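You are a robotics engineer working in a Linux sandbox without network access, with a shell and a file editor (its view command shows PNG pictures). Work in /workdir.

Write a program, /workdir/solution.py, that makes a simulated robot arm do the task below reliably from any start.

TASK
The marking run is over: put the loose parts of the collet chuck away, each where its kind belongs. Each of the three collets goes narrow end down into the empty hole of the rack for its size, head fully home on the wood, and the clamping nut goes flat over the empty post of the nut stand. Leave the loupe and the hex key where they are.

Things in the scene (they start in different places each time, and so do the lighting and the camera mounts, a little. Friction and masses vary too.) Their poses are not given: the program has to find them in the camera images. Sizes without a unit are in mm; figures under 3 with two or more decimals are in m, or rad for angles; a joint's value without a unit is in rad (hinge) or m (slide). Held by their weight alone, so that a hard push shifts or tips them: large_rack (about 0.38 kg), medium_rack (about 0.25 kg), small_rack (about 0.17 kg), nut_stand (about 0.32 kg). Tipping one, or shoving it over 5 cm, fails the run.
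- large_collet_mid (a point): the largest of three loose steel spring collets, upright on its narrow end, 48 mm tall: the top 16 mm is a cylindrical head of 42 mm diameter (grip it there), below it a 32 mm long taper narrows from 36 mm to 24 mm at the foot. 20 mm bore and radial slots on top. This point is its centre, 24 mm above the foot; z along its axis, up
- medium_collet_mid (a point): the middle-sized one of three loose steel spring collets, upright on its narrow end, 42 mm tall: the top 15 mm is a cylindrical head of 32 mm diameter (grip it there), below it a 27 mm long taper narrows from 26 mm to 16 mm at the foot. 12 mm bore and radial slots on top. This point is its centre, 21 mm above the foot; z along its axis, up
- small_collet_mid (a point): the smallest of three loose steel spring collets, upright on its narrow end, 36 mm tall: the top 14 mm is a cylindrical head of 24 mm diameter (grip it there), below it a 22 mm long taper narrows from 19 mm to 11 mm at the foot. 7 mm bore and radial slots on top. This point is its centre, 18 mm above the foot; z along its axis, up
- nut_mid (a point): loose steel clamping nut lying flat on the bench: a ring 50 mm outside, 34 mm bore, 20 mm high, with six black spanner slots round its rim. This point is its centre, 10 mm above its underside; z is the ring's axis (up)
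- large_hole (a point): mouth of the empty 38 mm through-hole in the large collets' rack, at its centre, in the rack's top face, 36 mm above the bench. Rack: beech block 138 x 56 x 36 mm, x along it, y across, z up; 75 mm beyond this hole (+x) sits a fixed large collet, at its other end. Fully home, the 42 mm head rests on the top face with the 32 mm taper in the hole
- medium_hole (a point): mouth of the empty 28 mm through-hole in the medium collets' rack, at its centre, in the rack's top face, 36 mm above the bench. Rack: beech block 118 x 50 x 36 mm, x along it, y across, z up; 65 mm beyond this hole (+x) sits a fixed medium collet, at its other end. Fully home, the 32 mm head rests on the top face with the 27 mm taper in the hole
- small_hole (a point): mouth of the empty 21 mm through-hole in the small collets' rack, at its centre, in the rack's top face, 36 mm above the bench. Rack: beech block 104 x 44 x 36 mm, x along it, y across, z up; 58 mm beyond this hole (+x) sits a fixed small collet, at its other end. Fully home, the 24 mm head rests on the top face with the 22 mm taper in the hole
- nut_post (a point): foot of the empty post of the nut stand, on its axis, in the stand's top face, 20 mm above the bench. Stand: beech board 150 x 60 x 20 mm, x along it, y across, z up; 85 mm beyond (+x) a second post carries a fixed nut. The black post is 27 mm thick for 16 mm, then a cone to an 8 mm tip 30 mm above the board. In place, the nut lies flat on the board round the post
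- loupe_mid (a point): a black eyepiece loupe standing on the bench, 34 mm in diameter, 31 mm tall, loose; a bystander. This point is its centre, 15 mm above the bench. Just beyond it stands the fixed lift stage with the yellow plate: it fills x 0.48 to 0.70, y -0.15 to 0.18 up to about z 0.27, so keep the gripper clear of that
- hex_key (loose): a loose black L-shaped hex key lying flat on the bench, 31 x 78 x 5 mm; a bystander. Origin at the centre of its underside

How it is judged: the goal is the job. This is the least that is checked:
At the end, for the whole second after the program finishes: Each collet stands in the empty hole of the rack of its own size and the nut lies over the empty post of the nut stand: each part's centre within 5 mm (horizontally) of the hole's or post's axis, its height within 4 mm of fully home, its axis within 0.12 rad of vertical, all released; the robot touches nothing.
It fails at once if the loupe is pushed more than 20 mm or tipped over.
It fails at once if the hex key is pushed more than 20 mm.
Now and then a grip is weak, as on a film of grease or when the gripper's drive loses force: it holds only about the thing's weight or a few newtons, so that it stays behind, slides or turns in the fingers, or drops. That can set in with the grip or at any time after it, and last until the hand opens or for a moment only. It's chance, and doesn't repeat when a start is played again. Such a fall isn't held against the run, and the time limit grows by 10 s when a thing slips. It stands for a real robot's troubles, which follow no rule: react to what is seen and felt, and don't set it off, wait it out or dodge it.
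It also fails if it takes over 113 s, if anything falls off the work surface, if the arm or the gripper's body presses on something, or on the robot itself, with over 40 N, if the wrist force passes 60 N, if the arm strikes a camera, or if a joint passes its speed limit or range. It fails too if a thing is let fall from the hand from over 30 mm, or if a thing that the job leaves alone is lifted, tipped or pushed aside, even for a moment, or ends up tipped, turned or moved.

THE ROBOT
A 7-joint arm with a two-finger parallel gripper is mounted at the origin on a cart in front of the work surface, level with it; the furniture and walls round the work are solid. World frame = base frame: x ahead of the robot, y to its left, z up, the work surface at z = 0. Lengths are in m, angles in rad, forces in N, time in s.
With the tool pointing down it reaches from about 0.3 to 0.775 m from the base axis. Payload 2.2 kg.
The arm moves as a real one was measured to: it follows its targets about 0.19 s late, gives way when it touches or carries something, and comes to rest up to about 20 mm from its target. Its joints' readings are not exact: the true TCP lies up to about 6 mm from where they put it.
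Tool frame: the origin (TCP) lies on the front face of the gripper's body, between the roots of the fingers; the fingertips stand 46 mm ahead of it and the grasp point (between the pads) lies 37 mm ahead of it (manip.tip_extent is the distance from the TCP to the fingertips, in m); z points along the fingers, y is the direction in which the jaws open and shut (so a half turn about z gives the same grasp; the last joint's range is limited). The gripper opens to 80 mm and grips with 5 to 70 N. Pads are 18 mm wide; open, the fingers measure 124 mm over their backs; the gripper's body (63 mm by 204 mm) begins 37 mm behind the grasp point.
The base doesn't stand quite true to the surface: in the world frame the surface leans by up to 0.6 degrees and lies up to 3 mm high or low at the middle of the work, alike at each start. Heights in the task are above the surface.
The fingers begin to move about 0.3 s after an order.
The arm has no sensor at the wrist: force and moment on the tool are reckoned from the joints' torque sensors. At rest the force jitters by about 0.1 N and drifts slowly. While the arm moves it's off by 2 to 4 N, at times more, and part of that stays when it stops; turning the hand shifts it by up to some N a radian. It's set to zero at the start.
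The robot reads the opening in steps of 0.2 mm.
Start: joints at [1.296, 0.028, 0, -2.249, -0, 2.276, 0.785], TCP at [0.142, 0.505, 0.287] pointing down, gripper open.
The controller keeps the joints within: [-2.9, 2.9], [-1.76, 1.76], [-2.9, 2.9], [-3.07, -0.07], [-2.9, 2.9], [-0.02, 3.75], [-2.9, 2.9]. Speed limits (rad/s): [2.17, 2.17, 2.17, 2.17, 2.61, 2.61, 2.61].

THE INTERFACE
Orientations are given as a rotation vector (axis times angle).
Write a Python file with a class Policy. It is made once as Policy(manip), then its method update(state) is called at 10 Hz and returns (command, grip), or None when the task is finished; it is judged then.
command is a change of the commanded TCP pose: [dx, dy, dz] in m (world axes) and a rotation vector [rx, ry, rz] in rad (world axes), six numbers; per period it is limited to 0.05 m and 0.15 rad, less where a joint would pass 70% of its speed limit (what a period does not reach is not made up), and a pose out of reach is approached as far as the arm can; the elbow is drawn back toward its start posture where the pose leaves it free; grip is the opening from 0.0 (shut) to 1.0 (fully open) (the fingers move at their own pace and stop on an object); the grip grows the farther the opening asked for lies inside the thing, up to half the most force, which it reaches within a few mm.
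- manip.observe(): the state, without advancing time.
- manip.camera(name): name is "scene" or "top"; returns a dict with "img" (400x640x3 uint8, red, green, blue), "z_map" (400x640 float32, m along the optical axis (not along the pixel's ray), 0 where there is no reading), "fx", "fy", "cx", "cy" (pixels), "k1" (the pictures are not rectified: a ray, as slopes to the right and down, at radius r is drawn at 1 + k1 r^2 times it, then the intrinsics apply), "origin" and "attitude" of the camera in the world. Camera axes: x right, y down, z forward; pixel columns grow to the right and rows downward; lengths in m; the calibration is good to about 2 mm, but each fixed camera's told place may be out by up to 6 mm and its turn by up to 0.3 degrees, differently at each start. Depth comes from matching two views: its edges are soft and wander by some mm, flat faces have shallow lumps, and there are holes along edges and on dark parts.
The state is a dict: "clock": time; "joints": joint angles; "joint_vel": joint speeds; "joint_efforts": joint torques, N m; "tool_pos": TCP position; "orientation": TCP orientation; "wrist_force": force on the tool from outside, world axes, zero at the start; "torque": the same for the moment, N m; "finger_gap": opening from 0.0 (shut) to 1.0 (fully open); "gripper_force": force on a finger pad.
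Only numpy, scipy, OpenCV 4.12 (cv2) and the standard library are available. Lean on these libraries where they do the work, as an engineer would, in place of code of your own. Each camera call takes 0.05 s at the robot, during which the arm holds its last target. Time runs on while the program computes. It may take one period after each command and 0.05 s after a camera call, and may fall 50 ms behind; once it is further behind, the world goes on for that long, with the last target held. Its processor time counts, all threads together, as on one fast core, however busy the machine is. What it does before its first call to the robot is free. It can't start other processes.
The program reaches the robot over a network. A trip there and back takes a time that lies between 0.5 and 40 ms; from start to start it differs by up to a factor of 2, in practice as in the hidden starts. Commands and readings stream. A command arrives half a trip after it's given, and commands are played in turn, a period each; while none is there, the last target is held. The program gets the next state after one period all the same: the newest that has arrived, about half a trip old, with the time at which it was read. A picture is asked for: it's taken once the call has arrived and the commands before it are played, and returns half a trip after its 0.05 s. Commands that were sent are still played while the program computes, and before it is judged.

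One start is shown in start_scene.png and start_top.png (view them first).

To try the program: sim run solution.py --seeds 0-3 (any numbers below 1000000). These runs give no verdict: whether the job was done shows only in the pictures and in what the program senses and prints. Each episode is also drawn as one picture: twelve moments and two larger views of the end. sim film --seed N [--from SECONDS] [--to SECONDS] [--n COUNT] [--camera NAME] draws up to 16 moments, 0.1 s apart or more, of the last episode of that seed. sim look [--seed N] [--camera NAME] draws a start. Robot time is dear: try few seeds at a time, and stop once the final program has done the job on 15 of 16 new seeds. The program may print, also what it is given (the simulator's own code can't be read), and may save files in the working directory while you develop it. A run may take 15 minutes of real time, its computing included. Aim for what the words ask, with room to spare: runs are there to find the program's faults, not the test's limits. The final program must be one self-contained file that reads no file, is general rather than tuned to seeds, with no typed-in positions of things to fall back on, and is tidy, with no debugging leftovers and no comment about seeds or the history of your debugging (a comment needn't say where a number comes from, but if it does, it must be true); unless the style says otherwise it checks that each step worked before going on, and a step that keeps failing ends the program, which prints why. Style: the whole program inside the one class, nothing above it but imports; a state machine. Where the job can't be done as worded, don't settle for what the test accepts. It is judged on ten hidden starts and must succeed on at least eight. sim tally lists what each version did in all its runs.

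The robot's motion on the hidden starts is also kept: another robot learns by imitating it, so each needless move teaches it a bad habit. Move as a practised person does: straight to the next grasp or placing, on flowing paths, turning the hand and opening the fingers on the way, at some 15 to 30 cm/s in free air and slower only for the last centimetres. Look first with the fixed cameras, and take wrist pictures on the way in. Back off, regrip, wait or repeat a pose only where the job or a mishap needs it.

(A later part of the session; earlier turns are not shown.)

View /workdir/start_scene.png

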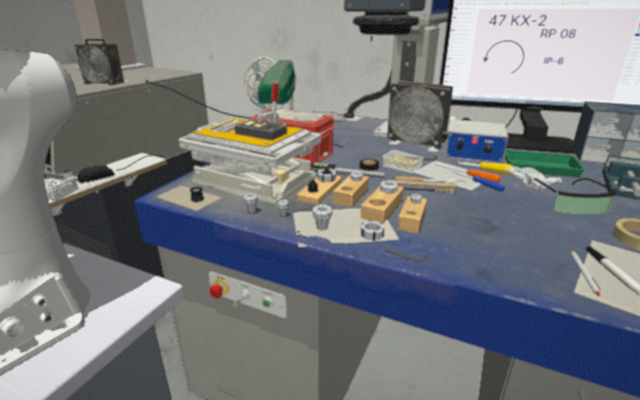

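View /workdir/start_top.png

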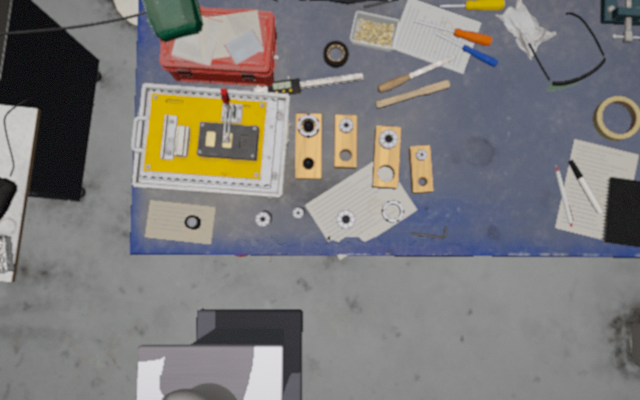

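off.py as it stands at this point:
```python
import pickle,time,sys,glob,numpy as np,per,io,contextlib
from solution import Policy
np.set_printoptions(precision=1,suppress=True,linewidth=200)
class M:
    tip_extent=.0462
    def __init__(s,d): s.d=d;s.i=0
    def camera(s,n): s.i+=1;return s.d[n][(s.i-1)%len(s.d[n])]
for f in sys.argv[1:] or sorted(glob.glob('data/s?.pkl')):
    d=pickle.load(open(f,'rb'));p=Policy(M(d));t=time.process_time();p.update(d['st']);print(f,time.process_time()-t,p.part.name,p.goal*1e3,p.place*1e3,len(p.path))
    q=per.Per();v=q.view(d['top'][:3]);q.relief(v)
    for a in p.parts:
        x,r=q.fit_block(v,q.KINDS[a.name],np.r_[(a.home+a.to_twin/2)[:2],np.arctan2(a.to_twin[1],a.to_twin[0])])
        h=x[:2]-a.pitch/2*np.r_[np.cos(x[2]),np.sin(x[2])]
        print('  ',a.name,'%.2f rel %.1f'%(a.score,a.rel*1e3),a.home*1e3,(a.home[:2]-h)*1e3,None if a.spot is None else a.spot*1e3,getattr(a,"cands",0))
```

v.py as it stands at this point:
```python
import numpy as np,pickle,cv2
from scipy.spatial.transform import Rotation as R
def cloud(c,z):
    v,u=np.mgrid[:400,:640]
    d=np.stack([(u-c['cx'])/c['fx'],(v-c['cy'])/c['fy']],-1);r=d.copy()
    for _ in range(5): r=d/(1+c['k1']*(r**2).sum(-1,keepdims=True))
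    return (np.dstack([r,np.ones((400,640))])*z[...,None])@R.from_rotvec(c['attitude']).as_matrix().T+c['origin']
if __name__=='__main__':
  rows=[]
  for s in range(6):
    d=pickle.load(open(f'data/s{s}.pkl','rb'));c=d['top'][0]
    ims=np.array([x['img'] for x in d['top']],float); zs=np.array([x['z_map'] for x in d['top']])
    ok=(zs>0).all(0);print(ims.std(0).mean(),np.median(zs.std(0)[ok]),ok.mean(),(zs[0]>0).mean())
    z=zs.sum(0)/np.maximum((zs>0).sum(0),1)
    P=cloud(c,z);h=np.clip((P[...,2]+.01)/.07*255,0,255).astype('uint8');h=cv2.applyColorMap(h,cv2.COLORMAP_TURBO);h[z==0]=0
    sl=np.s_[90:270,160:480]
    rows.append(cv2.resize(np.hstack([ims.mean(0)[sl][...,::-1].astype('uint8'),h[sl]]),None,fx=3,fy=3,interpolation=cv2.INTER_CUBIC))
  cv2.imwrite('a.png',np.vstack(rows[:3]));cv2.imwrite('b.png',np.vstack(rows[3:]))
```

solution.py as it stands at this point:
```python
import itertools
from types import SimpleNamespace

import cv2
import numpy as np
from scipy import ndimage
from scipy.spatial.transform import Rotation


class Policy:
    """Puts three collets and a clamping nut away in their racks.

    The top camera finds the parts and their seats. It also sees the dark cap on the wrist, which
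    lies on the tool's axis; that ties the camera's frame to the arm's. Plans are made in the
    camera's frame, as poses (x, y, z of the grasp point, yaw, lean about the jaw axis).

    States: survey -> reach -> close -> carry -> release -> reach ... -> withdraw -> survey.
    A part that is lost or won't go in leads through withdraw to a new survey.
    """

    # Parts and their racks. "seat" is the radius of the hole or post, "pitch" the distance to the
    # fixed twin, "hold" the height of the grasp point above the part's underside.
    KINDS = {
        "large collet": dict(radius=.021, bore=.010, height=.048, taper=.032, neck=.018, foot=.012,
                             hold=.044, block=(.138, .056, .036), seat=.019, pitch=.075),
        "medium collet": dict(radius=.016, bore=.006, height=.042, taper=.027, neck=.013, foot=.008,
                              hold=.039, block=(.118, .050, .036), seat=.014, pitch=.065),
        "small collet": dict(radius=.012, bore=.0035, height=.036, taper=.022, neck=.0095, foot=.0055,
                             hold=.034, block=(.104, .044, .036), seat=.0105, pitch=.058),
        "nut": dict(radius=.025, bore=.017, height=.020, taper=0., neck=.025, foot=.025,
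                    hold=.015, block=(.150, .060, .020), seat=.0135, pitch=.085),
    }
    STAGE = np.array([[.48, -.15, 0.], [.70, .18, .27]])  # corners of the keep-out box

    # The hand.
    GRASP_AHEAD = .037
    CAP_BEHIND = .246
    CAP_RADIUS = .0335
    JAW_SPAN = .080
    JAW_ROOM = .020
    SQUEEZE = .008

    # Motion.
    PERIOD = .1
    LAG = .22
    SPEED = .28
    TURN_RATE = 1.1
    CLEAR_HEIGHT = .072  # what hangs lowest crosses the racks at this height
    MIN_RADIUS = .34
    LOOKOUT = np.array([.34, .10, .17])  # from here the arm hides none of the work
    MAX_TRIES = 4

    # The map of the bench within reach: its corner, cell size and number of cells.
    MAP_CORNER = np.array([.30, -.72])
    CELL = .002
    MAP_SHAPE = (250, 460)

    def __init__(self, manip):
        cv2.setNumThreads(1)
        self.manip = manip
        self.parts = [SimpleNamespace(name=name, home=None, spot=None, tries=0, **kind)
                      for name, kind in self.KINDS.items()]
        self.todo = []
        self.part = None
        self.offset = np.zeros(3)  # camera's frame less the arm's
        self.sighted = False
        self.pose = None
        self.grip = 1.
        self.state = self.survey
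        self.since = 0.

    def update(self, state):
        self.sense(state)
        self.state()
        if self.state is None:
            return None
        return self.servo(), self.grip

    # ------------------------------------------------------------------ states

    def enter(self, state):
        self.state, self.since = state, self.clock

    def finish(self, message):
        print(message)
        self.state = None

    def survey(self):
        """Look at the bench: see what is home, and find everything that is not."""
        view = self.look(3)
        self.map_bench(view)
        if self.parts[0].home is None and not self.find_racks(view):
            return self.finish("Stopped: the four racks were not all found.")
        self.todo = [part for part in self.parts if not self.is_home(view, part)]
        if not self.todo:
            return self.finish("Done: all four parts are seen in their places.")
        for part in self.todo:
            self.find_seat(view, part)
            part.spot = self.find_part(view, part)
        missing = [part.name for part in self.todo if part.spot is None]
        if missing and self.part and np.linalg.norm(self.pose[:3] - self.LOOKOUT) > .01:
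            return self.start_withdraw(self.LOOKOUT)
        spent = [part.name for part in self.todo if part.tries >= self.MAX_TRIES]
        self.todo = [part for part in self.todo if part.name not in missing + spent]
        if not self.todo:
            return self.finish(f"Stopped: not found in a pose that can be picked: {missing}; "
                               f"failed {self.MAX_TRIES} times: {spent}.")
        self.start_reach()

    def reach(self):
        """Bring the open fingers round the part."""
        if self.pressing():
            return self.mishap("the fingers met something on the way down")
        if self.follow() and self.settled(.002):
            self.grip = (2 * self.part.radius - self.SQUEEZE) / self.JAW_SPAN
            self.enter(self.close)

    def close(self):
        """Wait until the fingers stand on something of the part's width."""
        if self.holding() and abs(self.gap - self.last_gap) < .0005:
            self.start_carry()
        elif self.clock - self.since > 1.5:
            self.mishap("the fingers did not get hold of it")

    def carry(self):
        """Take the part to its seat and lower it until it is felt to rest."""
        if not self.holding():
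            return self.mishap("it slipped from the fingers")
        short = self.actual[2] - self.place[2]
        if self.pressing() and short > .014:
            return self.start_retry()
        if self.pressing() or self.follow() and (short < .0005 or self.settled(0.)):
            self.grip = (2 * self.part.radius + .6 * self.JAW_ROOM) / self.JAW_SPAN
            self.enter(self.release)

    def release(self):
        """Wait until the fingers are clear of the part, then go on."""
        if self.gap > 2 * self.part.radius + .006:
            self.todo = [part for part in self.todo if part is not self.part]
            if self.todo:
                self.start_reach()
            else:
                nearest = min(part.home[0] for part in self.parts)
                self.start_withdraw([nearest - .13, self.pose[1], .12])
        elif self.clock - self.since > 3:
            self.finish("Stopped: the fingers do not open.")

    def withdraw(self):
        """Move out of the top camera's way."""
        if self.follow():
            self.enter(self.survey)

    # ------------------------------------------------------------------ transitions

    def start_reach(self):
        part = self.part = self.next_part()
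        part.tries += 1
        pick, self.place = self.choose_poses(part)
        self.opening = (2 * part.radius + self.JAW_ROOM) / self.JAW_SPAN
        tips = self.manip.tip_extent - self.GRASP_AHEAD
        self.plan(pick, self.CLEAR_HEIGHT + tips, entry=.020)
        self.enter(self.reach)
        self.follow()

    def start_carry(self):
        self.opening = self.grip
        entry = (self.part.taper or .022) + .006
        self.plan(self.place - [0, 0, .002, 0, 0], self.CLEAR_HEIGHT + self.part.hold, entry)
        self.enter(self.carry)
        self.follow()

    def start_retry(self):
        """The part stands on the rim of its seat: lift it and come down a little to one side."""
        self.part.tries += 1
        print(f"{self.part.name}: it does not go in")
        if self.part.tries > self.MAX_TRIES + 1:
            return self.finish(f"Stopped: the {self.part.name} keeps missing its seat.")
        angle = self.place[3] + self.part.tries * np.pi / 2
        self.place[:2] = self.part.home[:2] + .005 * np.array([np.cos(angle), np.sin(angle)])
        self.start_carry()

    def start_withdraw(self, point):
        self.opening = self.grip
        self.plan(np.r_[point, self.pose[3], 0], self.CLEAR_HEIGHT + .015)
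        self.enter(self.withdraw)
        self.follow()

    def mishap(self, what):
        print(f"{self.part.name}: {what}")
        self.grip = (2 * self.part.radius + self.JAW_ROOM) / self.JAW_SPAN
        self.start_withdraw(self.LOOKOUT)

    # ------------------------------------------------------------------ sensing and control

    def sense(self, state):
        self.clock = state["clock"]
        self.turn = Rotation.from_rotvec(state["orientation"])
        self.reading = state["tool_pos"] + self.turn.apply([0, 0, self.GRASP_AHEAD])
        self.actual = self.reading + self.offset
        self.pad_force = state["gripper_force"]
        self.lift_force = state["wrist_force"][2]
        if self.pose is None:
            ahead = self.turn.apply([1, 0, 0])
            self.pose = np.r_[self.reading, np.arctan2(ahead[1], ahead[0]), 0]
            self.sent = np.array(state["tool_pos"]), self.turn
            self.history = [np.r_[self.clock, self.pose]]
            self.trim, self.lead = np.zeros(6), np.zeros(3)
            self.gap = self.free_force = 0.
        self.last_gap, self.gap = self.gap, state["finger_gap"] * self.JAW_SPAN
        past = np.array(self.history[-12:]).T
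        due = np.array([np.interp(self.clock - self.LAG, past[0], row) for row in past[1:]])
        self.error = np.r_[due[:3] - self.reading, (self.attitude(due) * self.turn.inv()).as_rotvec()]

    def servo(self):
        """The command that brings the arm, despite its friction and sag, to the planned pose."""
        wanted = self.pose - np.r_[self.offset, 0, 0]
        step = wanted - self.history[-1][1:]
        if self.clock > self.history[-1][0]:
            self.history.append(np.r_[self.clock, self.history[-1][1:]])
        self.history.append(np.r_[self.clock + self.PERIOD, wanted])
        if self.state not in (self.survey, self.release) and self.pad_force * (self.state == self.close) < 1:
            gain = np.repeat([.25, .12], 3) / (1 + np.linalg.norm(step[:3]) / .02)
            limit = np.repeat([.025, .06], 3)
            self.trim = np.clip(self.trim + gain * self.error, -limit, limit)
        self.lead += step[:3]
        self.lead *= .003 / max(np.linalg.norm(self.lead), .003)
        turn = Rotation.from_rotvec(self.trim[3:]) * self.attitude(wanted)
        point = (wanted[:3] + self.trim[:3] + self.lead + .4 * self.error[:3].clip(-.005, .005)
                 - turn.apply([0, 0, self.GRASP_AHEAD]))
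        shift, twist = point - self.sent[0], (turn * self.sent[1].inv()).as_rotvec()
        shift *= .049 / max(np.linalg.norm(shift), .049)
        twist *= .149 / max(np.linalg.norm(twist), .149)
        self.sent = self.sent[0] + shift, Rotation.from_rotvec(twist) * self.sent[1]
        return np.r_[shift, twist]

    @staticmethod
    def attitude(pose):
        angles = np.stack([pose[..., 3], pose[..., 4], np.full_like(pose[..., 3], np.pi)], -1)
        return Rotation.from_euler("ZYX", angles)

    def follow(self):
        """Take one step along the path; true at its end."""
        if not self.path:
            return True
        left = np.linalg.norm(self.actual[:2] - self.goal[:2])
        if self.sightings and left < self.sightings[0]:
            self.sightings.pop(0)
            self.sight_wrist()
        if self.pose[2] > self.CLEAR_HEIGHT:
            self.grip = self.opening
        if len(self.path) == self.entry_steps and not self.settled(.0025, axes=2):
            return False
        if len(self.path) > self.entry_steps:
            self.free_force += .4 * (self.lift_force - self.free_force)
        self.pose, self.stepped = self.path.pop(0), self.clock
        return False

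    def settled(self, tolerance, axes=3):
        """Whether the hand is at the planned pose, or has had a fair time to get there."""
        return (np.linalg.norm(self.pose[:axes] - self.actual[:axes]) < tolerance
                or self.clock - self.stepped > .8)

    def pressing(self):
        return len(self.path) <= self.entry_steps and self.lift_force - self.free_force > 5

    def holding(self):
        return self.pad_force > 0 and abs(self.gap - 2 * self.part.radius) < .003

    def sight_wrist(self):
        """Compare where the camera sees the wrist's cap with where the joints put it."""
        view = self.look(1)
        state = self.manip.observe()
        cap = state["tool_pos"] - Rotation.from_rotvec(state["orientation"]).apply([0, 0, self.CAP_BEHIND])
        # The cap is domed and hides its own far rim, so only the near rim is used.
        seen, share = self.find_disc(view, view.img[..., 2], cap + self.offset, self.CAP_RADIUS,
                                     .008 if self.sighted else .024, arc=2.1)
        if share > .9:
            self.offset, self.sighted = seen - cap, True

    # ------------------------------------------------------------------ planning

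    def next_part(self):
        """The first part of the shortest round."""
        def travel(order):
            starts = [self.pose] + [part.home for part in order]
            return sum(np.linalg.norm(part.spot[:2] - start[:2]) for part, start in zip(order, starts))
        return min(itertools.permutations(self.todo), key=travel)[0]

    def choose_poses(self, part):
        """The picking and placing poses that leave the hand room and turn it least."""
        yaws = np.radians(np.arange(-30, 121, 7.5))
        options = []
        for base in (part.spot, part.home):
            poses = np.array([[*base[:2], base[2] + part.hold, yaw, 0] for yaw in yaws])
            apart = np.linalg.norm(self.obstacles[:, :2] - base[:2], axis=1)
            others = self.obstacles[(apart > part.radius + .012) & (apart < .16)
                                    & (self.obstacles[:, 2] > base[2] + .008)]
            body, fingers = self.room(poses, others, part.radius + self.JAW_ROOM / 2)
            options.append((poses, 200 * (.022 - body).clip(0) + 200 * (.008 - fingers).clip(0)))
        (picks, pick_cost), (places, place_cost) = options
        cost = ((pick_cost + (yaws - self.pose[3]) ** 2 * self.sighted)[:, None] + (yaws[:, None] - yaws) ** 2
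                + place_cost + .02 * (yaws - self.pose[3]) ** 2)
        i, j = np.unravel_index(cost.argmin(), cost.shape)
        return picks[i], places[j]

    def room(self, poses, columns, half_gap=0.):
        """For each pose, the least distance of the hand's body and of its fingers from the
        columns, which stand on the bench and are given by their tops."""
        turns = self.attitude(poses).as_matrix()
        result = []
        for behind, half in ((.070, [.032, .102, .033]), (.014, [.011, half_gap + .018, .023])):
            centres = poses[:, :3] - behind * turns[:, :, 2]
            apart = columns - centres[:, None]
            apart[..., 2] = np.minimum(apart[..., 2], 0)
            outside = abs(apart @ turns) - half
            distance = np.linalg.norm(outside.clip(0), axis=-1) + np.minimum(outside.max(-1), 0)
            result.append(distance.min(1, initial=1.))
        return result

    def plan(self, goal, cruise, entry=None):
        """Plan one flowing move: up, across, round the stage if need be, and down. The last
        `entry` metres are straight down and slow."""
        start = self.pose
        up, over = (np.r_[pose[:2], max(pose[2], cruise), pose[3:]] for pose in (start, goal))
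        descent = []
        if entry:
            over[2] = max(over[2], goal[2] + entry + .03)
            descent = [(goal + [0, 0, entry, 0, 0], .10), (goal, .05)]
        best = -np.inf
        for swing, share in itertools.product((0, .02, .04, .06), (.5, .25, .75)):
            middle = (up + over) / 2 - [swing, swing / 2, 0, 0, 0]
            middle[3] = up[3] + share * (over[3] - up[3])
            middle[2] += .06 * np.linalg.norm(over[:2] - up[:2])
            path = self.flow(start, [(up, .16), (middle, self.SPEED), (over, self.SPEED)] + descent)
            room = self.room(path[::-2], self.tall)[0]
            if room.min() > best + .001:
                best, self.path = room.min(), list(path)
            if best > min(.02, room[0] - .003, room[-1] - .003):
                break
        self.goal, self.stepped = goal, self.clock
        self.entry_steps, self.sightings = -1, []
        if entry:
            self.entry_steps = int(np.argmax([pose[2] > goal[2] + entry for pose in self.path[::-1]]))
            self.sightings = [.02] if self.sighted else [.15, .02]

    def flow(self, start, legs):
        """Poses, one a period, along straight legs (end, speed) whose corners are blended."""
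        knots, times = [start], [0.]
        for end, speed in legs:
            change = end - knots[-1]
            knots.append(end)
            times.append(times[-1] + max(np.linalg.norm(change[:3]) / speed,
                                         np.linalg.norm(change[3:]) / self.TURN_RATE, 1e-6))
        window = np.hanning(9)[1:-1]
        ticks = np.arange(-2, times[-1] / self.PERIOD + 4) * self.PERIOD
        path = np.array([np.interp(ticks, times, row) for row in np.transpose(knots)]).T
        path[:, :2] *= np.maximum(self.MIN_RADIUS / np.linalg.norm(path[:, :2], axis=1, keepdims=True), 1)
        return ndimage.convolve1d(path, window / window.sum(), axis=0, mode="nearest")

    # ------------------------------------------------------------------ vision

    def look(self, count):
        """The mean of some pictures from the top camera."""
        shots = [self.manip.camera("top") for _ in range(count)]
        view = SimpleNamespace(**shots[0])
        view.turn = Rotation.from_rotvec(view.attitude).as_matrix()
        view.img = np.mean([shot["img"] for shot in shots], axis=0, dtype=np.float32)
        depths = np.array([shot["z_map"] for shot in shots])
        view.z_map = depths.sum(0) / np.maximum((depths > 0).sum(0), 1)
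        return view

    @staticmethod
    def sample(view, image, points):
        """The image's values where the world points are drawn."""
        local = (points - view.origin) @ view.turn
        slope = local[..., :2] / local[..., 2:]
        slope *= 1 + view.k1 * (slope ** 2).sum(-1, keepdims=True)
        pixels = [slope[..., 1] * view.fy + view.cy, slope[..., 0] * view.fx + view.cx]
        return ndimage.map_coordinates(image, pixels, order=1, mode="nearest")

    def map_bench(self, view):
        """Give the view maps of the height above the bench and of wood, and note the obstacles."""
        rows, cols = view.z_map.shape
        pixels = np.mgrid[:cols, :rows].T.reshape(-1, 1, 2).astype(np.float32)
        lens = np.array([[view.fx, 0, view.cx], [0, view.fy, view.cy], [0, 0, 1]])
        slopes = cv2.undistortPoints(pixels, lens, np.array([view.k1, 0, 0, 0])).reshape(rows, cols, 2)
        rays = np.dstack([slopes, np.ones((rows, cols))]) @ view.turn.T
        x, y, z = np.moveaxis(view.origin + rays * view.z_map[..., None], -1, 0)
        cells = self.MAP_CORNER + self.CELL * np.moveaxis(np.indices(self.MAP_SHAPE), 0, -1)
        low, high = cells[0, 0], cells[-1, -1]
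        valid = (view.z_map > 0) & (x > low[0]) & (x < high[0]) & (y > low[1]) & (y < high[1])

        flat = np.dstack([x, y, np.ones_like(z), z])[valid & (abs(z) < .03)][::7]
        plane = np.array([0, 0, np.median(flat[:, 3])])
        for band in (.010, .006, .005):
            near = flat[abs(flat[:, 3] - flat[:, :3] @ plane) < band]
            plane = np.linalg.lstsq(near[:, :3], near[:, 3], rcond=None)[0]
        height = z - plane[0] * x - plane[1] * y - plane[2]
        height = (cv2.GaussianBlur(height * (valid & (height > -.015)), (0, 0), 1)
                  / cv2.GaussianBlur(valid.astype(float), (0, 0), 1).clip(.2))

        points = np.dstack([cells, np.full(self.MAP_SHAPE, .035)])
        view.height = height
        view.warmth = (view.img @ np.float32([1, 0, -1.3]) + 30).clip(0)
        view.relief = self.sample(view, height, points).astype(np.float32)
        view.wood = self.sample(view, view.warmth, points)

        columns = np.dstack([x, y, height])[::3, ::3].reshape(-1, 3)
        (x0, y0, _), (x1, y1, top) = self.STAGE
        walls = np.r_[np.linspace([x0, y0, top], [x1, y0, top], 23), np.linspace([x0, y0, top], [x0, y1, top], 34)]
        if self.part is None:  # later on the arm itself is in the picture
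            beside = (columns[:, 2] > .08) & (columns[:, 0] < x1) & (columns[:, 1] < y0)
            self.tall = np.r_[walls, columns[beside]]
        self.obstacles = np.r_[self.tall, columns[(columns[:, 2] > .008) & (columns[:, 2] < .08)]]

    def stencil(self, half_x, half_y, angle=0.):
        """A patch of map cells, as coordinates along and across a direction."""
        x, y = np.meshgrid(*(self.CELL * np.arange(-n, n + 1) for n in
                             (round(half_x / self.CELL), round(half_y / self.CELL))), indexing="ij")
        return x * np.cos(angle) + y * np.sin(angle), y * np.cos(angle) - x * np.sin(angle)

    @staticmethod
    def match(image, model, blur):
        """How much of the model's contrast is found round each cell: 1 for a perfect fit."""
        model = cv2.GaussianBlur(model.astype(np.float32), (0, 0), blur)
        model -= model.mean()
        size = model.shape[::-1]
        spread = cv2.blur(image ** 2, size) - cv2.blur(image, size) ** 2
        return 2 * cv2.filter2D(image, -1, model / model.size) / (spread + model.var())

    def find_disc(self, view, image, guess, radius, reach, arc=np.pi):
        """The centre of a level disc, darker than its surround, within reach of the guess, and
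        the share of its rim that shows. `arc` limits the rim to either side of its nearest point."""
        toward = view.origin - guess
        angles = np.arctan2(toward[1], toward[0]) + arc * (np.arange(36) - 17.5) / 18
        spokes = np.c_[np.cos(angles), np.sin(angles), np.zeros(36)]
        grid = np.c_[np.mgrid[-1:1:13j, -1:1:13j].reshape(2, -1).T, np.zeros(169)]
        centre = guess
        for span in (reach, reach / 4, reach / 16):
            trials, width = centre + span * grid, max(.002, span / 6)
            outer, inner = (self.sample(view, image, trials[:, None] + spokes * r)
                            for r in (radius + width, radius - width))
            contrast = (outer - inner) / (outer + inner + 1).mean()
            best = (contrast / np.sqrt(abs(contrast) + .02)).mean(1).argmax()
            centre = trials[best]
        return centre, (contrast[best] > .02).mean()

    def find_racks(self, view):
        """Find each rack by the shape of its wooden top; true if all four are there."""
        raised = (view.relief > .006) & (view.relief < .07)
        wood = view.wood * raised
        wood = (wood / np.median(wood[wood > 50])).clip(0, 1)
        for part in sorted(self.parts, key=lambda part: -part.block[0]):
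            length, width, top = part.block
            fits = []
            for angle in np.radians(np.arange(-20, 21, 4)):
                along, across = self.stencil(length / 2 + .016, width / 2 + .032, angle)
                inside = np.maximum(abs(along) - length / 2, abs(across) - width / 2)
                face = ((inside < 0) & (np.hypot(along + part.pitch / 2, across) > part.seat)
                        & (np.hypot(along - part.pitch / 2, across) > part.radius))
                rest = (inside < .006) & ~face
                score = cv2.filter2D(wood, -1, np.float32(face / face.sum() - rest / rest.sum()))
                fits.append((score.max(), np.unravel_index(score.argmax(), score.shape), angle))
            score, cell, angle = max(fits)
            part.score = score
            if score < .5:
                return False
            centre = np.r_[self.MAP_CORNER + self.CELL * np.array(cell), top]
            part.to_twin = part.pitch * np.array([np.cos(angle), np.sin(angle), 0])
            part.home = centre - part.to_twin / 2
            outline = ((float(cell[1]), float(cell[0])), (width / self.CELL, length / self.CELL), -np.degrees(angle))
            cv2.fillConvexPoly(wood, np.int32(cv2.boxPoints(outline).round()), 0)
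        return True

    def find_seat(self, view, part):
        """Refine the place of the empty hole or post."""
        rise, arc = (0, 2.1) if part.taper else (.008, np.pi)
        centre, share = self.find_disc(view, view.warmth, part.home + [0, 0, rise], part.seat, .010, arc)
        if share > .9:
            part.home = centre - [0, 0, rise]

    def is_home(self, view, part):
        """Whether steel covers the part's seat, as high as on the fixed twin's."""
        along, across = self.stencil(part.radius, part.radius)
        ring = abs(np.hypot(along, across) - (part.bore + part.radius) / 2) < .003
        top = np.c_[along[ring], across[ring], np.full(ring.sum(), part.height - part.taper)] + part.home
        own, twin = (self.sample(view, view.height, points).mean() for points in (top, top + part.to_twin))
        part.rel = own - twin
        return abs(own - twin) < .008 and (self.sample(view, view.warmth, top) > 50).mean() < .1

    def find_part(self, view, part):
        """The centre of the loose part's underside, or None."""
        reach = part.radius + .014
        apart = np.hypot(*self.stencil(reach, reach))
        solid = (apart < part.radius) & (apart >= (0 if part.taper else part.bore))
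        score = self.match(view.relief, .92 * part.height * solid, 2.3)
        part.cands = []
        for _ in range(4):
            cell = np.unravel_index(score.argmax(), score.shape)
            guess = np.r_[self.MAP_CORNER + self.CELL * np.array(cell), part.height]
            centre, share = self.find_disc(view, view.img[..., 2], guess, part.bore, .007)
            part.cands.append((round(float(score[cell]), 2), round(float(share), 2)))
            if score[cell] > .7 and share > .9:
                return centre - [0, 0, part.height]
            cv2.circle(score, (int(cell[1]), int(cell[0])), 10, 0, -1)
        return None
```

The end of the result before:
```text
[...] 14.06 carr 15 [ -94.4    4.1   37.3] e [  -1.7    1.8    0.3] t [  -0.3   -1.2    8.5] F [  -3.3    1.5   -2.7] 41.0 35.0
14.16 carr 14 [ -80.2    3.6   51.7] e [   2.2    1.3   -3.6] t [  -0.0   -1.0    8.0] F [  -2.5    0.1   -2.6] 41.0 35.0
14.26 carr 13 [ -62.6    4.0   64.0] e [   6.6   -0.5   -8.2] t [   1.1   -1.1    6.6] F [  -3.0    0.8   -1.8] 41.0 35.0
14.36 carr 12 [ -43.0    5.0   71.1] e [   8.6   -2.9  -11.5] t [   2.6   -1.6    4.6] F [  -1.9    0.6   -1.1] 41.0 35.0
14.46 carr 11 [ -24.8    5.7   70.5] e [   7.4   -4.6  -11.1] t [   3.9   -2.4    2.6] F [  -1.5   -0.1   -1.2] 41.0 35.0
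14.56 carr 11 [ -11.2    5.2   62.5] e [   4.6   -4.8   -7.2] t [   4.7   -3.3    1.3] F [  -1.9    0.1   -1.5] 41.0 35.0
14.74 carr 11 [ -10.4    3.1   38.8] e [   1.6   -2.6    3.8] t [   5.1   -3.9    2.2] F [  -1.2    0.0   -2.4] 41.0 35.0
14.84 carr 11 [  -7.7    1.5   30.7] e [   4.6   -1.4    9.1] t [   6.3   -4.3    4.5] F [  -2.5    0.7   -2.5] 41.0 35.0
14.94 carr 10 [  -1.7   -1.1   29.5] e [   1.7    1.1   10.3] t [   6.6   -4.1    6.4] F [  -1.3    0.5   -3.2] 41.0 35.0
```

```bash
cd /workdir; cp data/r_359761.pkl data/first.pkl; cat > arm.py <<'E'
import numpy as np,pickle
from scipy.spatial.transform import Rotation as R
a=[0,0,0,.0825,-.0825,0,.088];d=[.333,0,.316,0,.384,0,0];al=np.array([0,-1,1,1,-1,1,1])*np.pi/2
ms=[4.97,.647,3.23,3.59,1.23,1.67,1.5];cs=np.array([[0,0,-.05],[0,-.029,0],[.0275,.039,-.0665],[-.053,.104,.027],[-.012,.041,-.038],[.06,-.014,-.01],[0,0,.1]]);Is=[.01,.02,.025,.025,.02,.005,.007]
def kin(q):
    T=np.eye(4);Z=[];O=[];C=[]
    for i in range(7):
        c,s,ca,sa=np.cos(q[i]),np.sin(q[i]),np.cos(al[i]),np.sin(al[i])
        T=T@np.array([[c,-s,0,a[i]],[s*ca,c*ca,-sa,-sa*d[i]],[s*sa,c*sa,ca,ca*d[i]],[0,0,0,1]]);Z.append(T[:3,2]);O.append(T[:3,3]);C.append(T[:3,3]+T[:3,:3]@cs[i])
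    Z=np.array(Z);O=np.array(O);p=T[:3,3]+T[:3,2]*.173;M=np.zeros((7,7))
    Jv=np.cross(Z[None],np.array(C)[:,None]-O[None])*np.tri(7)[...,None];Jw=Z[None]*np.tri(7)[...,None]
    M=np.einsum('l,lik,ljk->ij',ms,Jv,Jv)+np.einsum('l,lik,ljk->ij',Is,Jw,Jw)
    h=np.sqrt(.5)
    return p,T[:3,:3]@np.array([[h,h,0],[-h,h,0],[0,0,1]]),np.vstack([np.cross(Z,p-O).T,Z.T]),M
Q0=np.array([1.296,.028,0,-2.249,0,2.276,.785])
def ik(q,p,Rm,k=.04):
    for it in range(3):
        x,r,J,_=kin(q);Ji=np.linalg.pinv(J)
        q=q+Ji@np.r_[p-x,R.from_matrix(Rm@r.T).as_rotvec()]+(it==0)*k*(np.eye(7)-Ji@J)@(Q0-q)
    return q
P0=np.r_[40,30,50,25,35,25,10, 4,6,5,5,3,2,1, 750,15,37,2, [1,1,1,1,.7,.4,.4], .1,1, .03, 0,0,0,0,0,0,0.]
def advance(P,q,v,J,M,t0,t1,tt,qq):
    # P: (n,params)
    n=max(1,round((t1-t0)/.0125));h=(t1-t0)/n;E=np.eye(7);A=J[:3].T@J[:3];B=J[3:].T@J[3:];c=lambda i:P[:,i,None,None]
    K=P[:,:7,None]*E+c(14)*A+c(15)*B;D=P[:,7:14,None]*E+c(16)*A+c(17)*B;Mm=M*c(26)+c(25)*E
    for i in range(n):
        t=t0+(i+1)*h-P[:,27];j=np.clip(np.searchsorted(tt,t),1,len(tt)-1);w=np.clip((t-tt[j-1])/(tt[j]-tt[j-1]),0,1)[:,None];qc=qq[j-1]*(1-w)+qq[j]*w
        rhs=Mm@v[...,None]/h+K@(qc-q)[...,None]+P[:,28:,None];L=Mm/h+D+K*h
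        for _ in range(2): v=np.linalg.solve(L+(P[:,18:25]/np.sqrt(v*v+.002**2))[...,None]*E,rhs)[...,0]
        q=q+h*v
    return q,v
def prep(sts,cmds):
    q=Q0.copy();x0,r0,_,_=kin(Q0);dp=x0-sts[0]['tool_pos'];dr=R.from_rotvec(sts[0]['orientation']).as_matrix().T@r0;tt=[];qq=[]
    for s,(p,r) in zip(sts,cmds):
        t=max(s['t0'],tt[-1]+1e-6) if tt else s['t0'];tt+=[t,s['t0']+.1-1e-4];qq.append(q);q=ik(q,p+dp,r@dr);qq.append(q)
    return sts,np.array(tt),np.array(qq),[kin(s['joints']) for s in sts]
def load():
    log,_=pickle.load(open('data/e1_359761.pkl','rb'));S=[s for c,s in log];C=[(c[:3],R.from_euler('ZX',[c[3],np.pi]).as_matrix()) for c,s in log]
    r0=R.from_rotvec(S[0]['orientation']).as_matrix();C=[(c[:3],R.from_euler('Z',c[3]-1.296).as_matrix()@r0) for c,s in log]
    L=pickle.load(open('data/first.pkl','rb'))['log'][:160];S2=[l['st'] for l in L];C2=[];lead=np.zeros(3);w0=None
    for l in L:
        w=l['pose'][:3]-l['off'];lead=lead+(0 if w0 is None else w-w0);w0=w;lead*=.003/max(.003,np.linalg.norm(lead))
        t=R.from_rotvec(l['trim'][3:])*R.from_euler('ZX',[l['pose'][3],np.pi]);C2.append((w+l['trim'][:3]+lead+.4*l['err'][:3].clip(-.005,.005)-t.apply([0,0,.037]),t.as_matrix()))
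    for X in(S,S2):
        for s,n in zip(X,X[1:]): s['t0']=n['clock']-.1
    return [prep(S[:-1],C),prep(S2[:-1],C2)]
def resid(P,DS):
    out=[]
    for S,tt,qq,Kn in DS:
        q=np.tile(S[0]['joints'],(len(P),1));v=0*q
        for i in range(1,len(S)):
            q,v=advance(P,q,v,Kn[i][2],Kn[i][3],S[i-1]['clock'],S[i]['clock'],tt,qq)
            e=[]
            x,r,J,_=kin(q[0]);e0=np.r_[x-Kn[i][0],R.from_matrix(r@Kn[i][1].T).as_rotvec()]
            out.append((e0+(q-q[0])@J.T)*[1e3,1e3,1e3,150,150,60])
    return np.concatenate(out,1)
if __name__=='__main__':
    np.set_printoptions(precision=3,suppress=True,linewidth=160)
    DS=load()
    print([ (DS[0][2][2*i]-DS[0][0][i]['joints'])[2] for i in range(50,250,15)])
    sc=np.r_[P0[:28],np.ones(7)];f=lambda z:np.c_[P0[:28]*np.exp(z[:,:28]),z[:,28:]];z=np.zeros(35)
    for it in range(14):
        r=resid(f(z+np.r_[np.zeros((1,35)),.02*np.eye(35)]),DS);G=(r[1:]-r[0]).T/.02;w=1/(1+(r[0]/2)**2)
        print(it,r[0].reshape(-1,6).std(0))
        z=z-np.linalg.solve((G.T*w)@G+60*np.eye(35),(G.T*w)@r[0]+20*z)
    P=f(z[None])[0];print(P);np.save('P.npy',P)
E
time OMP_NUM_THREADS=1 python3 arm.py
```

```text
[np.float64(-0.3184197230536047), np.float64(-0.4675167053742109), np.float64(-0.5544944802025608), np.float64(-0.629713804874819), np.float64(-0.6255973940409536), np.float64(-0.6147887662382836), np.float64(-0.5464859429058704), np.float64(-0.506348120558295), np.float64(-0.4927067287891818), np.float64(-0.4600653033023703), np.float64(-0.4968361723639296), np.float64(-0.5478813657524532), np.float64(-0.7028597157151767), np.float64(-0.6184590976517053)]
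0 [ 7.052 13.35   6.216  1.479  1.171  1.873]
1 [2.057 3.008 2.518 1.285 1.064 0.735]
2 [1.77  2.496 2.098 1.32  0.936 0.671]
3 [1.739 2.357 2.027 1.347 0.907 0.656]
4 [1.735 2.321 1.999 1.36  0.896 0.648]
5 [1.737 2.32  1.987 1.37  0.891 0.644]
6 [1.739 2.325 1.982 1.378 0.889 0.643]
7 [1.741 2.328 1.979 1.383 0.889 0.642]
8 [1.742 2.33  1.977 1.387 0.889 0.641]
9 [1.742 2.331 1.977 1.39  0.889 0.641]
10 [1.743 2.331 1.976 1.391 0.89  0.641]
11 [1.743 2.331 1.976 1.392 0.89  0.641]
12 [1.743 2.331 1.975 1.393 0.89  0.641]
13 [1.743 2.331 1.975 1.393 0.89  0.641]
[ 22.607  28.383  36.054  23.082  27.56   40.087  12.275   3.174   6.878   3.803   4.526   4.65    5.37    1.84  363.921   8.595  43.3     1.258   0.553
   0.712   0.832   1.115   0.418   0.518   0.34    0.082   0.991   0.086  -0.1     1.126   0.849  -0.444   0.104  -0.149  -0.018]

real	0m7.772s
user	0m7.580s
sys	0m0.094s
```

```bash
cd /workdir; sed -i 's/k=.04/k=.1/; s/@(Q0-q)/@((Q0-q)*[0,0,1,0,0,0,0])/' arm.py; sed -i 's/+60\*np.eye(35)/+20*np.eye(35)/; s/+20\*z)/+3*z)/; s/range(14)/range(25)/' arm.py; OMP_NUM_THREADS=1 python3 arm.py | (head -2; tail -4)
```

```bash
cd /workdir; OMP_NUM_THREADS=1 python3 arm.py | tail -4
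```

```text
[np.float64(0.08145300122850901), np.float64(0.03740627829558868), np.float64(0.03422301613938997), np.float64(0.05161187972914477), np.float64(0.02441773364949127), np.float64(0.028014158652148985), np.float64(0.022274100002113564), np.float64(0.05447824003614234), np.float64(0.025315644891439476), np.float64(0.004777912971899639), np.float64(0.014036158871289464), np.float64(0.02986434429121894), np.float64(-0.01862928907366107), np.float64(-0.0258795518803241)]
0 [ 7.329 12.87   5.809  0.965  1.036  1.781]
```

```text
23 [0.653 0.778 1.82  0.471 0.37  0.282]
24 [0.653 0.778 1.82  0.471 0.37  0.282]
[ 24.066  29.279  31.35   13.049  37.417  33.186  27.742   3.457   5.59    3.674   3.268   2.193   3.417   3.545 203.207  10.193  19.258   1.534   0.53
   0.903   0.427   0.573   0.871   0.96    0.918   0.155   0.616   0.092   0.308   0.969  -0.238  -0.37    0.197   0.229  -0.101]
```

```bash
cd /workdir; python3 - <<'E'
s=open('arm.py').read()
s=s.replace("t0,t1,tt,qq):","t0,t1,tt,qq,w=0):").replace("+P[:,28:,None];","+(P[:,28:]-w*J[2])[...,None];")
s=s.replace("S[i]['clock'],tt,qq)","S[i]['clock'],tt,qq,1.1*(5.9<S[i]['clock']<9.7)+2.2*(S[i]['clock']>13.4))").replace("[:160]","[:148]")
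open('arm.py','w').write(s)
s=open('solution.py').read()
s=s.replace('''        left = np.linalg.norm(self.actual[:2] - self.goal[:2])
        if self.sightings and left < self.sightings[0]:''','''        if self.sightings and np.linalg.norm(self.pose[:2] - self.goal[:2]) < self.sightings[0]:''')
s=s.replace("[.02] if self.sighted else [.15, .02]","[.001] if self.sighted else [.20, .001]")
s=s.replace("        if len(self.path) == self.entry_steps and not self.settled(.0025, axes=2):\n            return False","        astray = np.linalg.norm(self.error[:2]) > .003\n        if len(self.path) == self.entry_steps and astray and not self.settled(.003):\n            return False")
s=s.replace('''    def settled(self, tolerance, axes=3):''','''    def settled(self, tolerance):''').replace('''        return (np.linalg.norm(self.pose[:axes] - self.actual[:axes]) < tolerance
                or self.clock - self.stepped > .8)''','''        return np.linalg.norm(self.pose[:3] - self.actual) < tolerance or self.clock - self.stepped > .8''')
s=s.replace("0, 0], .10), (goal, .05)]","0, 0], .07), (goal, .05)]").replace("entry + .03)","entry + .04)").replace("np.hanning(9)","np.hanning(11)").replace("np.arange(-2, times[-1] / self.PERIOD + 4)","np.arange(-2, times[-1] / self.PERIOD + 4)")
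s=s.replace('''        cap = state["tool_pos"] - Rotation.from_rotvec(state["orientation"]).apply([0, 0, self.CAP_BEHIND])
''','''        before = self.reading - self.turn.apply([0, 0, self.GRASP_AHEAD + self.CAP_BEHIND])
        after = state["tool_pos"] - Rotation.from_rotvec(state["orientation"]).apply([0, 0, self.CAP_BEHIND])
        cap = after + (before - after) * self.SHOT_TIME / max(state["clock"] - self.clock, self.SHOT_TIME)
''').replace("    LAG = .22\n","    SHOT_TIME = .05\n    LAG = .22\n")
open('solution.py','w').write(s)
E
OMP_NUM_THREADS=1 python3 arm.py | tail -4
cat > loop.py <<'E'
import arm,pickle,numpy as np,copy,sys
from arm import R
from solution import Policy
P=np.load('P.npy')[None]
class M:
    tip_extent=.0462
    def __init__(s,d):
        s.d=d;s.q=d['st']['joints'][None].copy();s.v=0*s.q;s.t=0;s.qc=arm.Q0.copy();s.tt=[-1,0];s.qq=[s.qc,s.qc];s.p,s.r,_,_=arm.kin(s.qc);s.w=0;s.gap=.08;s.pad=0;s.g=[1]*3;s.k=arm.kin(s.q[0])
    def wait(s,T):
        s.tt.append(s.t+T);s.qq.append(s.qc)
        s.q,s.v=arm.advance(P,s.q,s.v,s.k[2],s.k[3],s.t,s.t+T,np.array(s.tt[-6:]),np.array(s.qq[-6:]),s.w);s.t+=T;s.k=arm.kin(s.q[0])
    def camera(s,n): s.wait(.08);return s.d[n][0]
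    def observe(s): return dict(clock=s.t,joints=s.q[0],tool_pos=s.k[0],orientation=R.from_matrix(s.k[1]).as_rotvec(),gripper_force=s.pad,wrist_force=np.zeros(3),finger_gap=s.gap/.08)
    def step(s,c,g,pol):
        s.p=s.p+c[:3];s.r=R.from_rotvec(c[3:]).as_matrix()@s.r;s.qc=arm.ik(s.qc,s.p,s.r);s.g.append(g)
        s.gap+=np.clip(s.g[-4]*.08-s.gap,-.009,.009);w=2*pol.part.radius;s.pad=35*(s.gap<w);s.gap=max(s.gap,w-.0009)
        s.w={'l':2.2,'m':1.1,'s':.5,'n':1.5}[pol.part.name[0]]*(pol.state==pol.carry and pol.clock-pol.since>.2);s.wait(.1)
def episode(cls,d,verbose=False):
    m=M(d);p=cls(m);out=[];cur=[];ee=[]
    def sight(): m.wait(.09);p.sighted=True
    p.sight_wrist=sight
    while p.state!=p.withdraw:
        old=p.state;goal=getattr(p,'goal',None);c,g=p.update(m.observe());ee.append(p.error[:3])
        if old in(p.reach,p.carry):
            e=(p.actual-goal[:3])*1e3
            if e[2]<(25 if old==p.carry else 12): cur.append(np.hypot(*e[:2]))
            if verbose: print('%.1f'%m.t,len(p.path),e,p.error*1e3,p.trim[:3]*1e3)
            if p.state!=old: out.append([max(cur or [20]),np.hypot(*e[:2]),e[2],1e3*np.hypot(*p.error[3:5])]);cur=[]
        m.step(c,g,p)
    return np.array(out),m.t,np.std(ee)*1e3
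if __name__=='__main__':
    np.set_printoptions(precision=1,suppress=True,linewidth=200)
    for s in range(6):
        o,t,e=episode(Policy,pickle.load(open(f'data/s{s}.pkl','rb')),len(sys.argv)>1 and s==int(sys.argv[1]));print(round(t,1),round(e,1),*o.T)
E
time OMP_NUM_THREADS=1 python3 loop.py
```

```text
23 [0.66  0.761 1.525 0.444 0.349 0.275]
24 [0.66  0.761 1.525 0.445 0.349 0.274]
[ 26.802  20.454  23.506   9.459  30.718  26.085  18.289   4.11    4.076   3.334   2.53    2.687   3.218   2.557 151.958   6.933  16.598   1.136   0.512
   0.673   0.25    0.424   0.634   0.711   0.626   0.133   0.545   0.077   0.276   0.417  -0.156  -0.08    0.123   0.223  -0.05 ]
30.7 4.0 [  1.3 181.7   1.7 115.2   1.3 199.   91.9 114.5] [0.7 0.3 0.9 0.1 1.  0.3 1.  1.4] [ 1.5  0.2 -0.2 -1.   0.5 -0.6 -0.9  0.4] [ 5.8 15.4  4.7 11.7  4.7 16.7  4.4 16.2]
33.8 3.9 [  1.6 339.3   1.6 280.2  97.5 225.1   2.2 298.3] [0.7 1.3 1.2 0.4 1.  1.8 1.8 1. ] [ 1.6 -1.8  0.3 -0.7 -0.3  0.5  0.6 -0.7] [ 5.2 14.   3.2 17.9  9.2  6.3  5.5 15.7]
Stopped: the four racks were not all found.
Traceback (most recent call last):
  File "/workdir/loop.py", line 34, in <module>
    o,t,e=episode(Policy,pickle.load(open(f'data/s{s}.pkl','rb')),len(sys.argv)>1 and s==int(sys.argv[1]));print(round(t,1),round(e,1),*o.T)
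          ~~~~~~~^^^^^^^^^^^^^^^^^^^^^^^^^^^^^^^^^^^^^^^^^^^^^^^^^^^^^^^^^^^^^^^^^^^^^^^^^^^^^^^^^^^^^^^^^
  File "/workdir/loop.py", line 23, in episode
    old=p.state;goal=getattr(p,'goal',None);c,g=p.update(m.observe());ee.append(p.error[:3])
                                            ^^^
TypeError: cannot unpack non-iterable NoneType object

real	0m2.515s
user	0m2.326s
sys	0m0.157s
```

```bash
cd /workdir; sed -i 's/if e\[2\]<(25/if len(p.path)<14 and e[2]<(25/' loop.py; cat > t4.py <<'E'
from loop import *
import cv2
T=[]
for s in range(6):
    p=Policy(M(pickle.load(open(f'data/s{s}.pkl','rb'))));v=p.look(1);p.map_bench(v);p.find_racks(v);print([(getattr(a,'score',0),a.home) for a in p.parts])
    T.append(np.hstack([v.wood[::-1,300:80:-1]*2,(v.wood*((v.relief>.006)&(v.relief<.07)))[::-1,300:80:-1]*2]))
cv2.imwrite('a.png',np.vstack([np.hstack(T[:3]),np.hstack(T[3:])]))
E
python3 t4.py
```

View /workdir/a.png

```text
[(np.float32(0.7009997), array([ 0.57086495, -0.29278101,  0.036     ])), (np.float32(0.70475996), array([ 0.5735, -0.22  ,  0.036 ])), (np.float32(0.64324874), array([ 0.53528223, -0.47196398,  0.036     ])), (np.float32(0.7192969), array([ 0.53360353, -0.37903535,  0.02      ]))]
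[(np.float32(0.71042997), array([ 0.55659135, -0.20661587,  0.036     ])), (np.float32(0.7116481), array([ 0.5355, -0.384 ,  0.036 ])), (np.float32(0.7057001), array([ 0.55107064, -0.29397706,  0.036     ])), (np.float32(0.69706964), array([ 0.4995, -0.458 ,  0.02  ]))]
[(np.float32(0.4910869), None), (0, None), (0, None), (np.float32(0.69186497), array([ 0.55960353, -0.29703535,  0.02      ]))]
[(np.float32(0.72642946), array([ 0.5385, -0.308 ,  0.036 ])), (np.float32(0.71945226), array([ 0.54957917, -0.39573291,  0.036     ])), (np.float32(0.6375221), array([ 0.52307064, -0.47397706,  0.036     ])), (np.float32(0.68344915), array([ 0.53760353, -0.22896465,  0.02      ]))]
[(np.float32(0.45333156), None), (0, None), (0, None), (np.float32(0.6658426), array([ 0.56560353, -0.21303535,  0.02      ]))]
[(np.float32(0.6362948), array([ 0.51059135, -0.46138413,  0.036     ])), (np.float32(0.65045947), array([ 0.53981629, -0.29947687,  0.036     ])), (np.float32(0.715314), array([ 0.57907064, -0.21197706,  0.036     ])), (np.float32(0.69125694), array([ 0.50760353, -0.38296465,  0.02      ]))]
[ WARN:0@1.571] global loadsave.cpp:1063 imwrite_ Unsupported depth image for selected encoder is fallbacked to CV_8U.
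```

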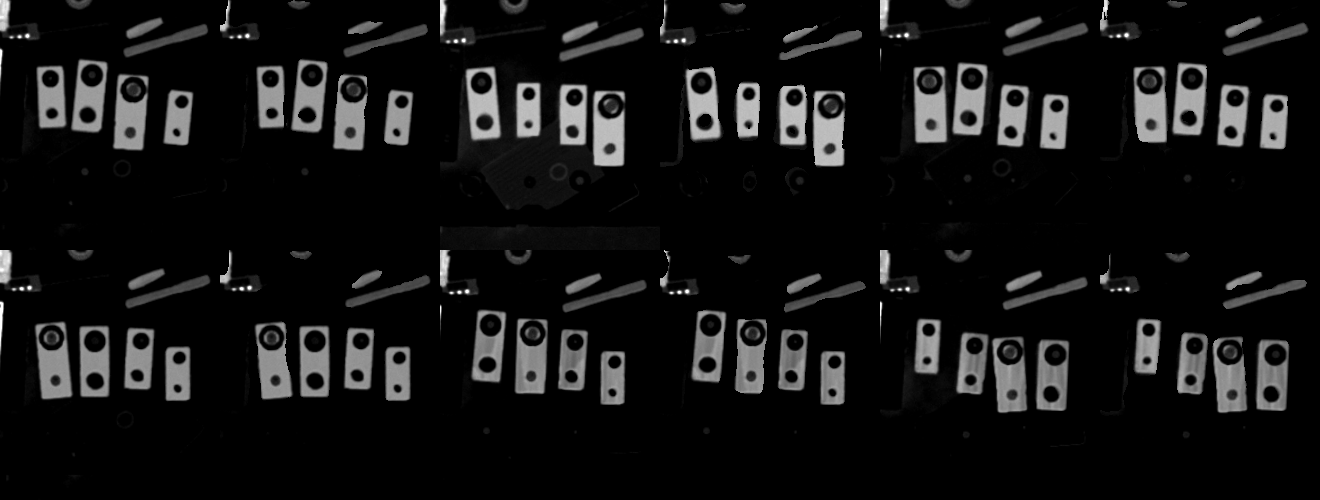

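```bash
cd /workdir; python3 - <<'E'
s=open('solution.py').read()
s=s.replace('''        raised = (view.relief > .006) & (view.relief < .07)
        wood = view.wood * raised
        wood = (wood / np.median(wood[wood > 50])).clip(0, 1)
''','''        tops = (view.wood > 50) & (view.relief > .015) & (view.relief < .045)
        wood = (view.wood / np.median(view.wood[tops])).clip(0, 1)
''')
s=s.replace('''                fits.append((score.max()''','''                score -= 20 * abs(cv2.filter2D(view.relief, -1, np.float32(face / face.sum())) - .85 * top)
                fits.append((score.max()''').replace("if score < .5:","if not score > .4:").replace("by the shape of its wooden top","by the shape and height of its wooden top")
open('solution.py','w').write(s)
E
OMP_NUM_THREADS=1 python3 off.py | cut -c1-60;  OMP_NUM_THREADS=1 python3 loop.py
```

```text
data/s0.pkl 0.576255288 medium collet [ 429.6 -111.1   39.  
   large collet 0.66 rel -30.1 [ 571.3 -295.4   36. ] [-0.1 
   medium collet 0.62 rel -27.6 [ 574.9 -222.7   36. ] [0.3 
   small collet 0.63 rel -19.6 [ 535.4 -475.    36. ] [-0.8 
   nut 0.72 rel -5.9 [ 534.3 -380.3   20. ] [-0.8 -0. ] [ 44
data/s1.pkl 0.5901119020000001 medium collet [ 420.5 -109.  
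   large collet 0.62 rel -28.8 [ 556.9 -208.4   36. ] [ 0.7 
   medium collet 0.61 rel -22.9 [ 536.5 -384.9   36. ] [-1. 
   small collet 0.51 rel -21.7 [ 552.2 -296.5   36. ] [0.4 0
   nut 0.65 rel -12.0 [ 501.9 -459.4   20. ] [-0.2  0.8] [ 4
data/s2.pkl 0.555690137 nut [ 431.1 -115.4   15.     0.     
   large collet 0.64 rel -31.6 [ 565.3 -296.9   36. ] [ 0.5 
   medium collet 0.68 rel -29.0 [ 535.1 -381.5   36. ] [-1.4
   small collet 0.58 rel -24.2 [ 528.1 -468.2   36. ] [-0.1 
   nut 0.64 rel -11.3 [ 550.6 -221.8   20. ] [-0.4 -1.1] [ 4
data/s3.pkl 0.531608286 large collet [ 429.3 -119.7   44.   
   large collet 0.69 rel -27.5 [ 538.5 -310.3   36. ] [-1.3 
   medium collet 0.71 rel -25.1 [ 549.  -394.8   36. ] [-1.4
   small collet 0.59 rel -22.3 [ 523.2 -476.2   36. ] [-0.7 
   nut 0.67 rel -8.0 [ 539.1 -230.5   20. ] [-0.1 -0.6] [ 43
data/s4.pkl 0.5482876490000002 nut [ 419.1 -106.    15.  -13
   large collet 0.66 rel -25.7 [ 571.9 -213.8   36. ] [ 0.2 
   medium collet 0.64 rel -20.7 [ 546.9 -383.    36. ] [-1.3
   small collet 0.66 rel -27.2 [ 514.7 -465.7   36. ] [-1.  
   nut 0.66 rel -9.1 [ 547.4 -302.4   20. ] [-0.4 -1.1] [ 41
data/s5.pkl 0.5610483140000002 small collet [ 428.4 -120.6  
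   large collet 0.61 rel -30.3 [ 512.  -463.6   36. ] [-1.  
   medium collet 0.57 rel -27.7 [ 541.4 -300.5   36. ] [-0.2
   small collet 0.60 rel -21.4 [ 579.6 -212.8   36. ] [ 0.2 
   nut 0.67 rel -9.8 [ 510.2 -383.6   20. ] [-0.3  0.8] [ 44
30.7 4.0 [1.3 2.5 1.7 1.7 1.3 2.5 1.6 2.7] [0.7 0.3 0.9 0.1 1.  0.3 1.  1.4] [ 1.5  0.2 -0.2 -1.   0.5 -0.6 -0.9  0.4] [ 5.8 15.4  4.7 11.7  4.7 16.7  4.4 16.2]
33.8 3.9 [1.6 1.5 1.6 2.9 1.3 3.6 2.2 1.2] [0.7 1.3 1.2 0.4 1.  1.8 1.8 1. ] [ 1.6 -1.8  0.3 -0.7 -0.3  0.5  0.6 -0.7] [ 5.2 14.   3.2 17.9  9.2  6.3  5.5 15.7]
31.4 3.9 [1.2 2.7 1.7 1.6 1.3 2.4 1.9 1.5] [0.3 0.3 1.6 1.5 0.9 0.8 1.4 0.4] [ 1.3  0.2 -0.5 -1.9 -0.2 -0.1 -0.4 -0.6] [ 5.9 16.8  5.  14.3  4.  12.3  3.2 11. ]
31.9 3.8 [1.3 1.2 1.7 2.6 1.9 1.9 1.4 2.3] [0.4 0.9 1.2 1.6 1.6 1.5 1.  0.8] [ 0.1 -1.1 -0.4 -1.1  0.2 -0.4 -0.3 -0.2] [ 5.5 14.4  3.9 10.5  5.5 16.7  3.7 15.9]
31.1 4.0 [1.2 2.4 1.8 1.9 1.7 2.3 1.2 2.6] [0.5 0.9 1.2 0.4 1.1 2.2 0.9 0.5] [ 0.4  0.4  0.3 -0.2 -0.3  1.7  0.3 -1.2] [ 5.6 18.4  4.6 12.4  3.7 20.   6.3 12.5]
31.5 3.9 [1.2 1.9 1.4 2.8 1.6 0.7 1.4 1.4] [0.4 1.  1.  0.3 1.2 0.4 1.  1.3] [ 0.2 -0.4 -0.  -0.3 -0.7 -1.   0.2 -0.3] [ 5.5 17.3  3.1 15.5  5.1  8.4  3.4 15.6]
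```

```bash
cd /workdir; sed -i 's/if not score > .4:/if not score > .35:/' solution.py; cat > tune.py <<'E'
from loop import *
import multiprocessing as mp,cv2
src=open('solution.py').read()
D=[pickle.load(open(f'data/s{s}.pkl','rb')) for s in (0,1,3,4)]
def make(x):
    lag,gi,gr,ld,kp,vs,acc=x
    s=src.replace("LAG = .22",f"LAG = {lag}").replace("[.25, .12], 3) / (1 + np.linalg.norm(step[:3]) / .02)",f"[{gi},{gr}], 3) / (1 + np.linalg.norm(step[:3]) / {vs})").replace(".003 / max(np.linalg.norm(self.lead), .003)",f"{ld}/max(np.linalg.norm(self.lead),{ld})").replace("+ .4 * self.error",f"+ ({acc}*(self.path[0][:3]-self.pose[:3]-step[:3]) if self.path and self.stepped==self.clock else 0) + {kp} * self.error")
    g={};exec(s,g);return g['Policy']
def ev(x):
    r=[episode(make(x),d) for d in D];o=np.vstack([a[0] for a in r]);t=np.mean([a[1] for a in r]);rms=np.sqrt((o**2).mean(0))
    return rms@[1,1,.4,.03]+.2*(t-30),rms,t,np.mean([a[2] for a in r])
if __name__=='__main__':
    np.set_printoptions(precision=4,suppress=True,linewidth=200)
    m=np.log([.22,.25,.12,.003,.4,.02,.4]);sd=np.array([.1,.35,.4,.4,.5,.8,.8]);rng=np.random.default_rng(0)
    with mp.Pool(4) as pool:
        for it in range(9):
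            Z=m+sd*rng.normal(size=(32,7));Z[0]=m;r=pool.map(ev,np.exp(Z));print(np.exp(m),r[0],flush=True);b=Z[np.argsort([a[0] for a in r])[:8]];sd=.5*sd+.5*np.sqrt(((b-m)**2).mean(0));m=b.mean(0)
E
time OMP_NUM_THREADS=1 python3 tune.py
```

```text
[0.22  0.25  0.12  0.003 0.4   0.02  0.4  ] (np.float64(4.5303391943173965), array([ 2.11  ,  1.3451,  0.7109, 11.361 ]), np.float64(32.250000000000185), np.float64(3.8892465932887497))
[0.2205 0.2417 0.1373 0.0032 0.3412 0.0189 0.211 ] (np.float64(3.841803222245792), array([ 1.8909,  0.9641,  0.774 , 10.5742]), np.float64(31.800000000000175), np.float64(3.9131999472898946))
[0.2239 0.2261 0.1131 0.0029 0.3171 0.0241 0.177 ] (np.float64(3.7736752522720947), array([ 1.8088,  0.9165,  0.7706, 11.5039]), np.float64(31.975000000000183), np.float64(3.9136614930377123))
[0.2194 0.2251 0.1128 0.0031 0.286  0.0269 0.2219] (np.float64(3.6447691664441013), array([ 1.615 ,  0.9404,  0.8431, 11.2377]), np.float64(32.07500000000018), np.float64(4.02951413418707))
[0.2202 0.2121 0.1022 0.0034 0.2957 0.0298 0.2279] (np.float64(3.7639044370818038), array([ 1.77  ,  0.9262,  0.7668, 11.7003]), np.float64(32.05000000000018), np.float64(3.967560477119531))
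[0.2151 0.2105 0.1063 0.0036 0.2741 0.0281 0.2402] (np.float64(3.7416871635141393), array([ 1.6943,  0.9586,  0.8269, 11.2672]), np.float64(32.100000000000186), np.float64(4.061621783244785))
[0.2194 0.2126 0.1224 0.0039 0.2418 0.0297 0.2659] (np.float64(3.5802110101930316), array([ 1.6848,  0.8207,  0.8605, 10.5172]), np.float64(32.07500000000018), np.float64(3.999545375058382))
[0.2205 0.2168 0.1352 0.004  0.2505 0.0309 0.2732] (np.float64(3.6049895581741955), array([1.6925, 0.8576, 0.8906, 9.7859]), np.float64(32.025000000000176), np.float64(3.955361282569653))
[0.2218 0.2191 0.1529 0.0039 0.2343 0.0293 0.2334] (np.float64(3.6113375308346956), array([1.6798, 0.8874, 0.9311, 8.7254]), np.float64(32.05000000000018), np.float64(3.9468745345054472))

real	5m44.834s
user	22m7.495s
sys	0m8.835s
```

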